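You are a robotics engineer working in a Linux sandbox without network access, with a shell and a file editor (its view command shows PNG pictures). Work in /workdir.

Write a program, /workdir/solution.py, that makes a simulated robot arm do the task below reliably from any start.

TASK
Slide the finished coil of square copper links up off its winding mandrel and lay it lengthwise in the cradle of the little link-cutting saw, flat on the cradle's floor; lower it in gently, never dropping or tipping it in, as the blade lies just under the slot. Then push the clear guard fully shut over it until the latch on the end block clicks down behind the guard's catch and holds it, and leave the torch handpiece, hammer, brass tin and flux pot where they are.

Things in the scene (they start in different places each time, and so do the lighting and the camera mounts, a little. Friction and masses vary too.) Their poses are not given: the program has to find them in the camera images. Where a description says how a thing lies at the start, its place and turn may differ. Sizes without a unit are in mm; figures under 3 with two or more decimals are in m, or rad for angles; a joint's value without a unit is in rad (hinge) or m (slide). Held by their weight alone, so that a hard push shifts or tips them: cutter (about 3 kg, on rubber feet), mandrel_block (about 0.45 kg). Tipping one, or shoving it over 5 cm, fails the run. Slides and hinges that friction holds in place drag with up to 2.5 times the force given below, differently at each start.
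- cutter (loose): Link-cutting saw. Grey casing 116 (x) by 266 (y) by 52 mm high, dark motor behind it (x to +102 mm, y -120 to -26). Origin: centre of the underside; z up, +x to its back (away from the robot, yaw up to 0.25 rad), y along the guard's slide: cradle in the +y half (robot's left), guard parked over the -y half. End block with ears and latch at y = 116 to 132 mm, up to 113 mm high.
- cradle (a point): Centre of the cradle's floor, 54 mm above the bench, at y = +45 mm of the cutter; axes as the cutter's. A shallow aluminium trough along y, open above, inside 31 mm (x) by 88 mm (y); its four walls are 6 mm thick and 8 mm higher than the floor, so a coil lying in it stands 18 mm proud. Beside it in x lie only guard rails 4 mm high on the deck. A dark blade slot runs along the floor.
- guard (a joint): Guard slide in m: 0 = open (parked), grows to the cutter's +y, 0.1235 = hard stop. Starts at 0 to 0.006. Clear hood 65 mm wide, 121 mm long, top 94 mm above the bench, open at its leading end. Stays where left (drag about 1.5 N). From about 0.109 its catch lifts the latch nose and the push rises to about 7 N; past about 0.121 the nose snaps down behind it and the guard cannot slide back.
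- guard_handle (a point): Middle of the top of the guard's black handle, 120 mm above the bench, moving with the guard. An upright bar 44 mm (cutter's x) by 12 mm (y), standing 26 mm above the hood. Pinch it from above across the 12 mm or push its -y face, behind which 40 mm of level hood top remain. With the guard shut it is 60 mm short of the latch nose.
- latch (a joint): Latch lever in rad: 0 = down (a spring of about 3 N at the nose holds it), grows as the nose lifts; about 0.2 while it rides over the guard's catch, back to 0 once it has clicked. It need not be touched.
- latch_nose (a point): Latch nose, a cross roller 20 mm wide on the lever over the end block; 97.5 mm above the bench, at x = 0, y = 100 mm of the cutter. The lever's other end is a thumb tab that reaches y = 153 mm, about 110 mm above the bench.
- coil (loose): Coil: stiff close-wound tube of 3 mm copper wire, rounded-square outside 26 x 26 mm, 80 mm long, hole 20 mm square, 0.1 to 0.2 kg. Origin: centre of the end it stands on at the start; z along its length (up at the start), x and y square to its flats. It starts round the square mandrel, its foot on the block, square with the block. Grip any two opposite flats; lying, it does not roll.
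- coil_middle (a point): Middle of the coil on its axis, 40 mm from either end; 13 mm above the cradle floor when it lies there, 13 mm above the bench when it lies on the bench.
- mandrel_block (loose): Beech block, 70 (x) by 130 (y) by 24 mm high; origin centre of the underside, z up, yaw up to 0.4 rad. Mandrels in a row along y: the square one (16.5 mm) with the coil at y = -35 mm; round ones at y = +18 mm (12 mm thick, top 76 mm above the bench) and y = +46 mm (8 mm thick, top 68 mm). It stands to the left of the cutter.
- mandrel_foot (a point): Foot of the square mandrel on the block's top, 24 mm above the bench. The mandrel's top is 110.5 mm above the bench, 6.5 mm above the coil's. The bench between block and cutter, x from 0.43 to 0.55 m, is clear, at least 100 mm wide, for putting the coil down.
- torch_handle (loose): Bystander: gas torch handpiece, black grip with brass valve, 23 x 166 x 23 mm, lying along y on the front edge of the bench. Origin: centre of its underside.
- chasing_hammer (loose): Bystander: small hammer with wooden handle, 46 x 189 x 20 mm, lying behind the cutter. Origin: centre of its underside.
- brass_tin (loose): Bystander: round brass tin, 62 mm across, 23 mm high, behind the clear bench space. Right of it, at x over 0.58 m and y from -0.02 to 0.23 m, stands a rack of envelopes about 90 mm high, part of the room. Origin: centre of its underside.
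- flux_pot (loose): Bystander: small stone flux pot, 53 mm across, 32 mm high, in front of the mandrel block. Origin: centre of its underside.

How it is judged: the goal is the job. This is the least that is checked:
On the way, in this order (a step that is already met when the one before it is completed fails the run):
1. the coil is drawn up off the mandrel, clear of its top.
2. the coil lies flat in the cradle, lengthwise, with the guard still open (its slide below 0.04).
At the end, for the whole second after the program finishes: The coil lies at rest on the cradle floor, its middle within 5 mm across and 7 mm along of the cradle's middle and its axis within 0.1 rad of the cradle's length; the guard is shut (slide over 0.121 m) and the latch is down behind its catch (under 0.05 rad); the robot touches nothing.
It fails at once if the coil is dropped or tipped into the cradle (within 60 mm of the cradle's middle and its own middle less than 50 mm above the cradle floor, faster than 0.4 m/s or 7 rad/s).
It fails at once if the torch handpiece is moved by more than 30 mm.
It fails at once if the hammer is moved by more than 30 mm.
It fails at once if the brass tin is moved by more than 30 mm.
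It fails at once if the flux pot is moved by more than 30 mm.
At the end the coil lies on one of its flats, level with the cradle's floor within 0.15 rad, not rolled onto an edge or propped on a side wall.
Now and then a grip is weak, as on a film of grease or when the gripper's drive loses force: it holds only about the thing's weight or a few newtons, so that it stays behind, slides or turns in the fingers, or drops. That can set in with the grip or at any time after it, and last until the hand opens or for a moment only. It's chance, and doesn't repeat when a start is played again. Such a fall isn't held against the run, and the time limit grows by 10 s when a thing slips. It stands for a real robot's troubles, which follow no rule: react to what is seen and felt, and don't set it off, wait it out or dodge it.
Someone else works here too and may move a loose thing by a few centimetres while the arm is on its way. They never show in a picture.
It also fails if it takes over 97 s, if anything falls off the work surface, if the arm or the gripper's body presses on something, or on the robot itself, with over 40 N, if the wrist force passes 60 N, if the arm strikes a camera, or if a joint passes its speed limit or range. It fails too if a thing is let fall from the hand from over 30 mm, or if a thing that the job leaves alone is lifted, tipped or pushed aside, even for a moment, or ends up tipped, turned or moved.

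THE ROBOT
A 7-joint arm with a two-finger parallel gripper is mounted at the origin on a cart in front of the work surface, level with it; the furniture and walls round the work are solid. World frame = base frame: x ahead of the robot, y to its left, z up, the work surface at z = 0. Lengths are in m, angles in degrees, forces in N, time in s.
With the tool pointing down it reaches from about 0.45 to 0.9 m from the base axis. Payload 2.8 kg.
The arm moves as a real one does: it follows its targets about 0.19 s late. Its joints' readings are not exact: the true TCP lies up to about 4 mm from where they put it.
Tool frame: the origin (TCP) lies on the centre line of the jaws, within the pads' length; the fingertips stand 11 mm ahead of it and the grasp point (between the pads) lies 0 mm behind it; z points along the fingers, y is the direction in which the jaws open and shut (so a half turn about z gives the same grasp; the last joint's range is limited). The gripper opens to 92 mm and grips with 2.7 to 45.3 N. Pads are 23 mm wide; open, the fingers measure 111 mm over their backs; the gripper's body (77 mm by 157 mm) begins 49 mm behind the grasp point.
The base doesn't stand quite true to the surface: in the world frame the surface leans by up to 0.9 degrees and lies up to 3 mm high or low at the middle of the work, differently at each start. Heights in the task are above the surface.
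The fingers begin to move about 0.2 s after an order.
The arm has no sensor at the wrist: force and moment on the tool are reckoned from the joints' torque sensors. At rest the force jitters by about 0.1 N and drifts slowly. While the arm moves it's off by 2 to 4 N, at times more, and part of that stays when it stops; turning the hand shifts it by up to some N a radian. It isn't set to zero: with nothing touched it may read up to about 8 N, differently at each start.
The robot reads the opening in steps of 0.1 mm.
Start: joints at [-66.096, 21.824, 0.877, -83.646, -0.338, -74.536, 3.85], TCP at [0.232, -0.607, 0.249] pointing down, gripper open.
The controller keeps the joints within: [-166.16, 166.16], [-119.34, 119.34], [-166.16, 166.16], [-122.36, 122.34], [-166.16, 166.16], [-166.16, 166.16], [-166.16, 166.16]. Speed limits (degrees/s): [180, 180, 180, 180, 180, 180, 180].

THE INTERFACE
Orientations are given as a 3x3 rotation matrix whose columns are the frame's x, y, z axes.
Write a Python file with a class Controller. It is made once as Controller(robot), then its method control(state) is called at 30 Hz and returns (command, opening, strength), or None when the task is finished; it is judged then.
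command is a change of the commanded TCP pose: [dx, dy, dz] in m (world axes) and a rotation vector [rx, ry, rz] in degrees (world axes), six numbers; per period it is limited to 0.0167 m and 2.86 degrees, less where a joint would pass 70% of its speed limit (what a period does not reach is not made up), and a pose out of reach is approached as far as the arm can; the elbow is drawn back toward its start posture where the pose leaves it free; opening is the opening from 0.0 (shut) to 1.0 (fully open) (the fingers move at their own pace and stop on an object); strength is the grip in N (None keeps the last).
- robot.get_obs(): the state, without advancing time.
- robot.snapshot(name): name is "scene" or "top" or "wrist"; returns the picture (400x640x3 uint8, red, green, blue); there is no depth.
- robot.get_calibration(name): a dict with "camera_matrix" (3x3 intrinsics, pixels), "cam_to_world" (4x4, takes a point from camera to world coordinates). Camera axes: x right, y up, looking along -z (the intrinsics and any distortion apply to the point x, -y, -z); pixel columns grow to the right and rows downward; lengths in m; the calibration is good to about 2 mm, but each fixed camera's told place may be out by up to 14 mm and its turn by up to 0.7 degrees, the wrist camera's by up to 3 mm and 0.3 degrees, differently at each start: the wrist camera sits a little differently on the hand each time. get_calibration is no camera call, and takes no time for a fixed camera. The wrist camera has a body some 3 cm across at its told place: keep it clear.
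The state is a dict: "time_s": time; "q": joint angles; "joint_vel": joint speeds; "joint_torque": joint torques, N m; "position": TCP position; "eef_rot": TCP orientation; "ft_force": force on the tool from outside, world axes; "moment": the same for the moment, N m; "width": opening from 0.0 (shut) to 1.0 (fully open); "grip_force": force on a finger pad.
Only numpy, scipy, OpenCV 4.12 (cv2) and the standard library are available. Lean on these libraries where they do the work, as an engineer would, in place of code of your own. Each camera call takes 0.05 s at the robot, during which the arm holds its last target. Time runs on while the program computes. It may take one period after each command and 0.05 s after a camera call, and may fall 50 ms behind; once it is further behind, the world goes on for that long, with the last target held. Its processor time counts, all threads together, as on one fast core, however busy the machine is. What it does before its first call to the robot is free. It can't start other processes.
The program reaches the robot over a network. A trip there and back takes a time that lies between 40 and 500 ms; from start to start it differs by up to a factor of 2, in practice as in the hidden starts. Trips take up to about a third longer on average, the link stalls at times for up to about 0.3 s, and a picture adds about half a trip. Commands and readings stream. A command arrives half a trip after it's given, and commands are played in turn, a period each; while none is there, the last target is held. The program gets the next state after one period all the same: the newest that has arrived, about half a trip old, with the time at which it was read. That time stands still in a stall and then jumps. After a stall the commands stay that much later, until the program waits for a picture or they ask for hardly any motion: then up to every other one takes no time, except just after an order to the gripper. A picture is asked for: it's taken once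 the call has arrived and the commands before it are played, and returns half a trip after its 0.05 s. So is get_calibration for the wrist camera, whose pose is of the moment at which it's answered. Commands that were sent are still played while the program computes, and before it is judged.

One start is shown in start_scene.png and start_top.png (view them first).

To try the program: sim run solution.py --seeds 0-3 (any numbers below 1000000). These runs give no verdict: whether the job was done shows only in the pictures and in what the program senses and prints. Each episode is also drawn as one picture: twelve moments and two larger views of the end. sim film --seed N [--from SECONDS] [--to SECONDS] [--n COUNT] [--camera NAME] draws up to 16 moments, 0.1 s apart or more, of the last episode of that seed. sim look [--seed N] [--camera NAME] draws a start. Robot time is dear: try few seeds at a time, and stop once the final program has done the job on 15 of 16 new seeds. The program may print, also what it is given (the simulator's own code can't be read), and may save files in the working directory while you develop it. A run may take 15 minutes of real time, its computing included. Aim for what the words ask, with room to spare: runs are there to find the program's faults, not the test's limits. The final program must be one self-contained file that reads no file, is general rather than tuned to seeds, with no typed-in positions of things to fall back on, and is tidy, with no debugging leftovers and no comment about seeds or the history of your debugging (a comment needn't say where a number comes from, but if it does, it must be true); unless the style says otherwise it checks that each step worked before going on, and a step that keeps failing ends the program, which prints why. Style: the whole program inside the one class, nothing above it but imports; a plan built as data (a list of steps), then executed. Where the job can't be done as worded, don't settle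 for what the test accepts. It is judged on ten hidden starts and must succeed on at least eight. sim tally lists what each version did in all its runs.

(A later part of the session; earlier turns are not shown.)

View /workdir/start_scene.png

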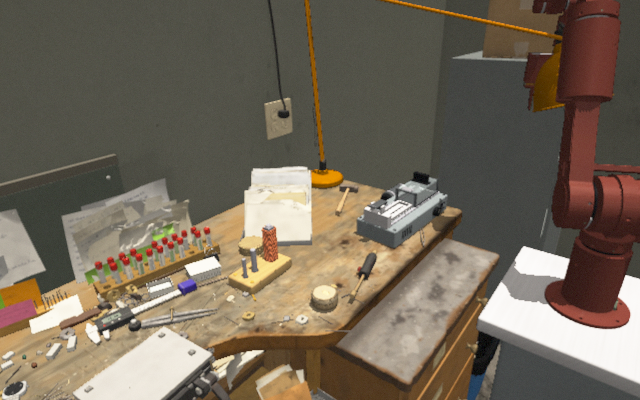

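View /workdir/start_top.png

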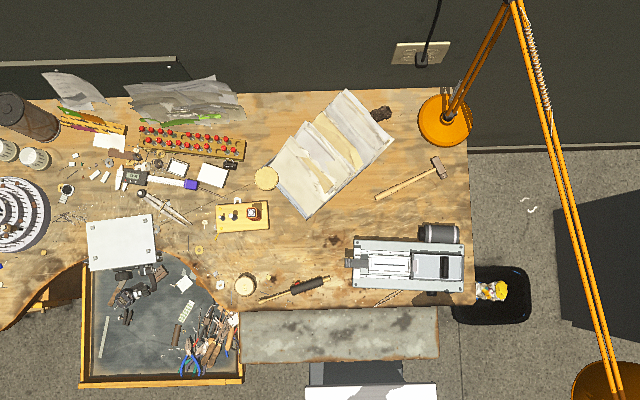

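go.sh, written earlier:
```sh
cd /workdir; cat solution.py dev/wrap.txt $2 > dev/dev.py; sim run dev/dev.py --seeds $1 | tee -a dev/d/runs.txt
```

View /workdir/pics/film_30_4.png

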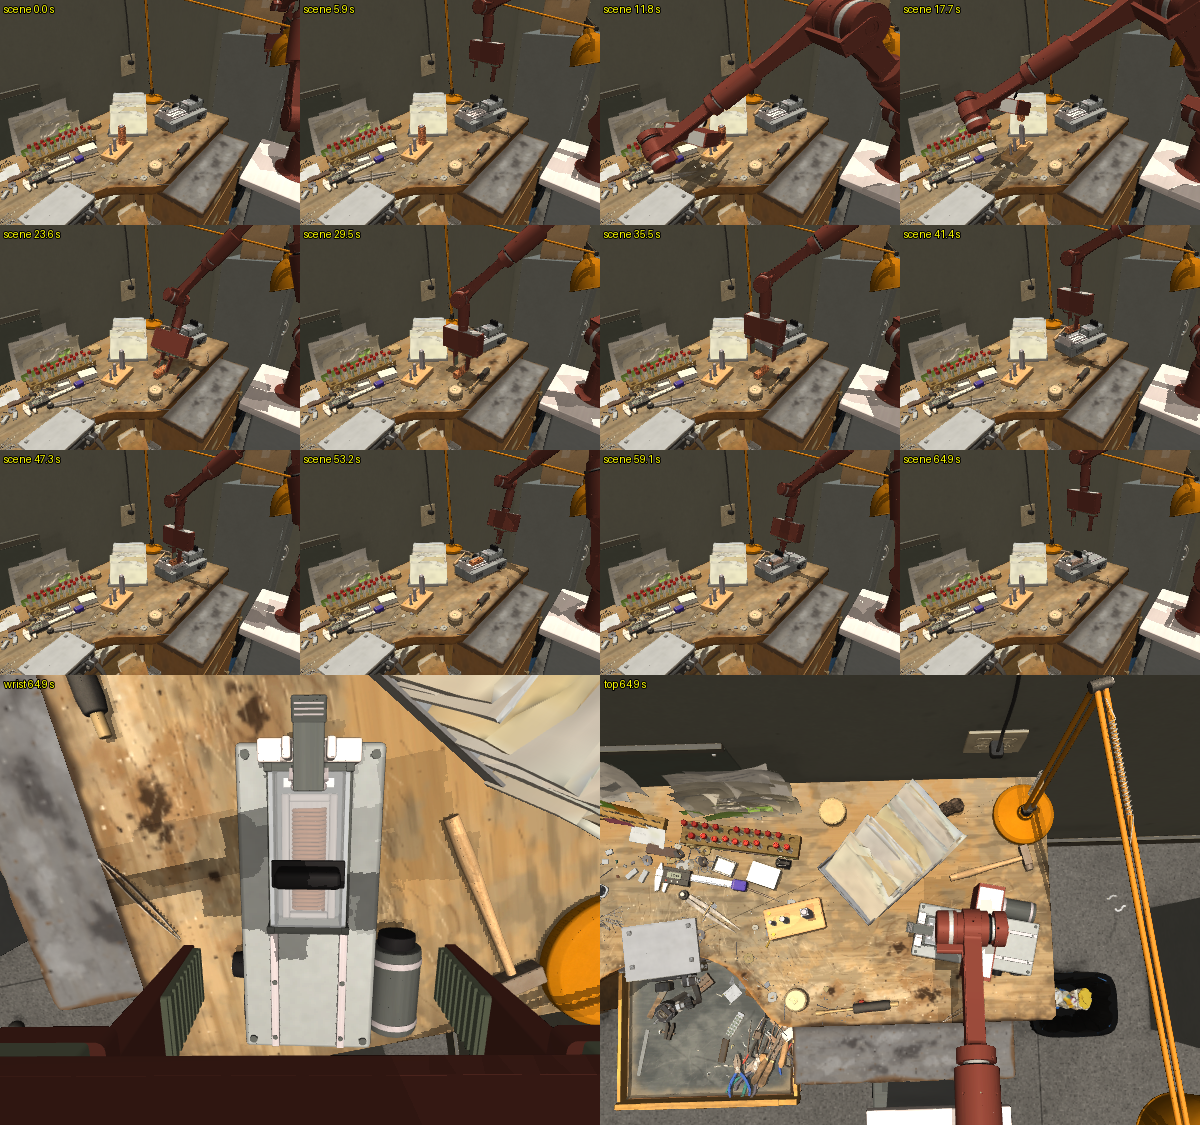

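```bash
cd /workdir && sed -n 798,818p solution.py; cat dev/wrap.txt; cat dev/go.sh; sim tally | tail -30
```

View /workdir/pics/film_30_8.png

```text
            match = sum(cv2.matchTemplate(image, template[:, 20:-16], cv2.TM_CCOEFF_NORMED)
                        for image, template in ((grey, outline), (light, shading))) / 2
            _, score, _, place = cv2.minMaxLoc(match)
            options.append((score, (*(corner + np.add(place, (half - 20, half)) * pitch), 0.0), yaw))
        score, origin, yaw = max(options)
        if score < 0.45:
            raise self.Failure("the top camera does not show the saw")
        return self.pose(origin, yaw)

    def measure_slide(self, view):
        """The guard's slide, from the front edge of its handle's black flange."""
        pitch, first = 0.00025, self.FLANGE_FRONT - 0.02
        plane = self.saw @ self.pose((0, 0, self.HOOD_TOP + 0.001))
        shade = self.rectify(view, view.image.mean(axis=2), plane, np.array([-0.018, first]), (144, 680), pitch).mean(axis=1)
        darkest = uniform_filter1d(shade, 60).argmin()
        ahead = shade[darkest:darkest + 120]
        if ahead[0] > 0.5 * ahead.max():
            raise self.Failure("the guard's handle is not seen")
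        hood = np.median(ahead[ahead > 2 * ahead[0]])
        return first + (darkest + np.argmax(ahead > (ahead[0] + hood) / 2)) * pitch - self.FLANGE_FRONT


import pickle, zlib, warnings
warnings.simplefilter('ignore',UserWarning)
Base=Controller
def six(p): return None if p is None else ' '.join('%.1f'%v for v in np.r_[p[:3,3]*1e3,Rotation.from_matrix(p[:3,:3]).as_euler('ZYX',degrees=True)])
class Controller(Base):
    def __init__(s,robot):
        s.L=[];s.V=[];s.cur='';s.key='%08x'%zlib.crc32(robot.get_calibration('top')['cam_to_world'].tobytes());print('key',s.key)
        super().__init__(robot)
    def make_plan(s):
        def w(st):
            def a():
                s.cur=st.name
                yield from st.action()
                x=''
                if 'saw' in st.name or 'seat' in st.name or 'guard' in st.name or 'latch' in st.name: x+=' saw '+six(s.saw)
                if 'latch' in st.name: x+=' slide %.1f'%(s.slide*1e3)
                if 'seat' in st.name or 'lower' in st.name: x+=' coil/saw '+six(np.linalg.inv(s.saw)@s.coil)
                elif 'coil' in st.name and s.held is None: x+=' coil '+six(s.coil)
                if s.held is not None: x+=(' coil '+six(s.coil) if 'grip' in st.name else '')+' tcp/coil '+six(np.linalg.inv(s.held)@s.POINT_DOWN)+' w %.1f'%(s.width()*1e3)
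                if x: print('%.1f'%s.state['time_s'],st.name.replace(' the',''),x)
            return st._replace(action=a)
        return [w(st) for st in super().make_plan()]
    def wrist_view(s):
        v=super().wrist_view();s.V.append(dict(step=s.cur,st=s.state,img=v.image.astype('u1'),K=v.matrix,cam=v.camera,hand=v.hand,free=v.free,saw=s.saw,coil=s.coil,held=s.held,off=s.off_mandrel));return v
    def update_saw(s,v,tilt=0.):
        o=s.refine;n=[]
        def rf(*a):
            r=o(*a);n.append(r[1]);return r
        s.refine=rf;r=super().update_saw(v,tilt);del s.refine;s.N=getattr(s,'N',[])+n
        if not r: print('   saw not found',n)
        return r
    def touch_down(s,*a,**k):
        r=yield from super().touch_down(*a,**k);print('   touch %.1f'%(r*1e3));return r
    def control(s,st):
        try: r=super().control(st)
        except Exception:
            s.dump();raise
        s.L.append((s.cur,st,s.target.copy(),s.opening))
        if r is None: print('agree',s.N)
        if r is None or (len(s.L)>2500 and len(s.L)%100==0): s.dump(r is None)
        return r
    def dump(s,full=True):
        pickle.dump((s.L,s.V),open('/workdir/dev/d/r_%s.pkl'%s.key,'wb'))
cd /workdir; cat solution.py dev/wrap.txt $2 > dev/dev.py; sim run dev/dev.py --seeds $1 | tee -a dev/d/runs.txt
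version 1, dev/p0.py: 1 runs, on seeds 1; peak wrist force 0 N, highest fall 0 mm, largest shift of a thing to be left alone 0 mm
version 2, dev/p1.py: 1 runs, on seeds 1; peak wrist force 2 N, highest fall 0 mm, largest shift of a thing to be left alone 0 mm
version 3, dev/p0.py: 12 runs, on seeds 0-11; peak wrist force 0 N, highest fall 0 mm, largest shift of a thing to be left alone 0 mm
version 4, dev/dev.py: 1 runs, on seeds 1; peak wrist force 14 N, highest fall 0 mm, largest shift of a thing to be left alone 0 mm
version 5, dev/dev.py: 1 runs, on seeds 1; peak wrist force 1 N, highest fall 0 mm, largest shift of a thing to be left alone 0 mm
version 6, dev/dev.py: 1 runs, on seeds 1; peak wrist force 14 N, highest fall 0 mm, largest shift of a thing to be left alone 0 mm
version 7, dev/dev.py: 1 runs, on seeds 11; peak wrist force 12 N, highest fall 0 mm, largest shift of a thing to be left alone 0 mm
version 8, dev/dev.py: 1 runs, on seeds 11; peak wrist force 13 N, highest fall 0 mm, largest shift of a thing to be left alone 0 mm
version 9, dev/dev.py: 2 runs, on seeds 0,2; peak wrist force 20 N, highest fall 0 mm, largest shift of a thing to be left alone 0 mm
version 10, dev/dev.py: 1 runs, on seeds 11; peak wrist force 35 N, highest fall 0 mm, largest shift of a thing to be left alone 0 mm
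version 11, dev/dev.py: 2 runs, on seeds 2,11; peak wrist force 32 N, highest fall 0 mm, largest shift of a thing to be left alone 0 mm
version 12, dev/dev.py: 6 runs, on seeds 3-8; peak wrist force 30 N, highest fall 0 mm, largest shift of a thing to be left alone 0 mm
The program as it stands hasn't run.
```

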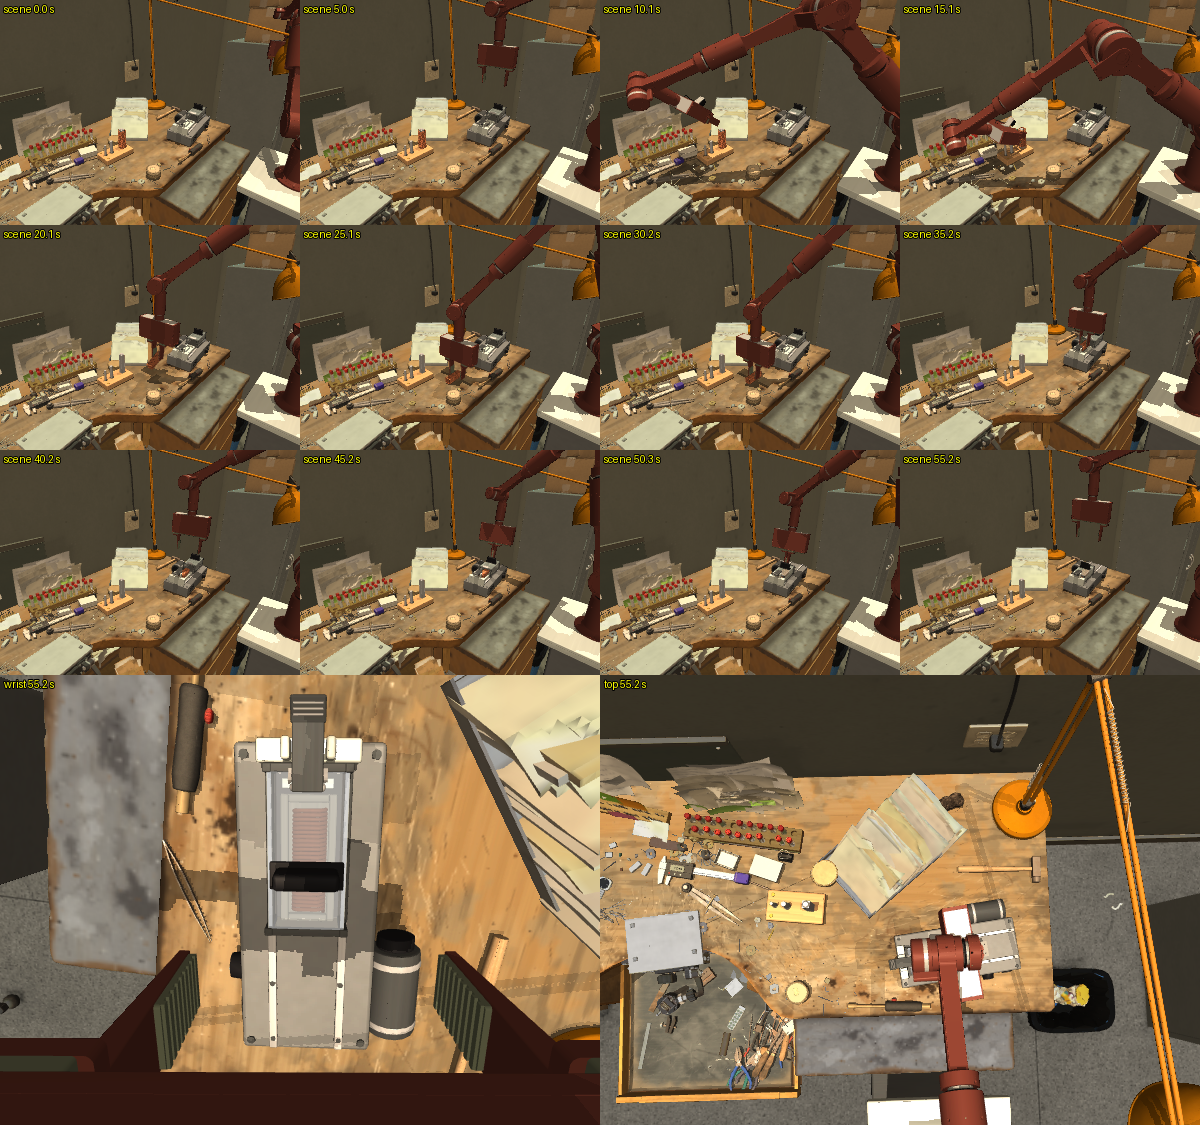

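```bash
cd /workdir && mk(){ cat > dev/$1.txt <<EOF
Wrapped=Controller
class Controller(Wrapped):
    t0=None;done=False
    def control(s,st):
        r=super().control(st)
        if r is None or s.done: return r
        if s.t0 is None and s.cur=='$2': s.t0=st['time_s']
        if s.t0 is not None and st['time_s']>s.t0+$3:
            if st['time_s']>s.t0+$3+0.25: s.done=True;print('   (test drop)',six(s.hand()))
            return r[0],0.036/0.092,r[2]
        return r
EOF
}; mk dropA 'lay the coil on the bench' 0.7; mk dropB 'carry the coil to the saw' 1.2; bash dev/go.sh 20 dev/dropA.txt; bash dev/go.sh 21 dev/dropB.txt
```

```text
seed 20: ran (25.08 s, 0.53 s of it while the program computed)
  peaks (forces smoothed over 0.04 s; joint_speed as a share of its limit): {'wrist_N': 1.87, 'joint_speed': 0.33}; upsets: ['cutter was moved 26 mm at 4.8 s']
  printed:
    key ed262547
    6.0 find saw  saw 465.9 -55.7 -2.4 0.8 -0.0 0.1
    9.1 find coil  coil 591.9 289.0 57.2 21.6 90.0 0.0
    15.1 grip standing coil  coil 592.1 289.3 61.5 111.6 90.0 0.0 tcp/coil -20.0 0.0 7.5 0.0 -25.8 0.0 w 26.0
    17.6 draw coil up  tcp/coil -19.1 0.0 5.9 0.0 -25.8 0.0 w 26.0
       (test drop) 568.9 282.7 187.0 107.5 52.7 179.1
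    18.8 s: could not lay the coil on the bench: it slipped out of the fingers
    21.5 find coil  coil 551.9 191.2 12.9 90.2 0.0 0.0
    21.5 s: could not grip the lying coil: there is no room for the fingers
    22.6 find coil  coil 551.8 190.3 12.8 90.2 0.0 0.0
    22.6 s: could not grip the lying coil: there is no room for the fingers
    23.5 find coil  coil 551.8 190.4 12.8 90.3 0.0 0.0
    23.5 s: could not grip the lying coil: there is no room for the fingers
    Stopped: 'grip the lying coil' failed 3 times.
    agree [23]
seed 20 drawn, picture: /workdir/pics/film_31_20.png
1 run
seed 21: ran (36.03 s, 0.54 s of it while the program computed)
  peaks (forces smoothed over 0.04 s; joint_speed as a share of its limit): {'wrist_N': 14.77, 'joint_speed': 0.34}
  printed:
    key 259a59ad
    5.6 find saw  saw 463.9 -112.7 0.3 -3.4 -0.1 0.0
    8.0 find coil  coil 513.1 248.7 62.5 80.1 90.0 0.0
    13.4 grip standing coil  coil 512.0 249.3 64.7 80.1 90.0 0.0 tcp/coil -20.0 0.0 7.5 0.0 -25.8 0.0 w 26.0
    15.8 draw coil up  tcp/coil -18.7 0.0 6.2 0.0 -25.8 0.0 w 26.0
       touch -0.6
    23.6 lay coil on bench  coil 472.0 159.7 13.6 90.0 0.0 0.0
    27.8 grip lying coil  coil 472.3 157.6 15.2 90.1 0.0 0.0 tcp/coil 0.0 0.0 10.3 0.0 0.0 0.0 w 25.8
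       (test drop) 473.3 132.3 161.5 89.9 -0.4 179.4
    29.8 s: could not carry the coil to the saw: it slipped out of the fingers
    32.4 find coil  coil 402.0 65.9 17.6 -88.4 0.0 0.0
    32.4 s: could not grip the lying coil: there is no room for the fingers
    33.5 find coil  coil 402.0 65.8 17.8 -88.5 0.0 0.0
    33.5 s: could not grip the lying coil: there is no room for the fingers
    34.5 find coil  coil 401.9 65.8 17.5 -88.4 0.0 0.0
    34.5 s: could not grip the lying coil: there is no room for the fingers
    Stopped: 'grip the lying coil' failed 3 times.
    agree [24]
seed 21 drawn, picture: /workdir/pics/film_32_21.png
1 run
```

View /workdir/pics/film_31_20.png

View /workdir/pics/film_32_21.png

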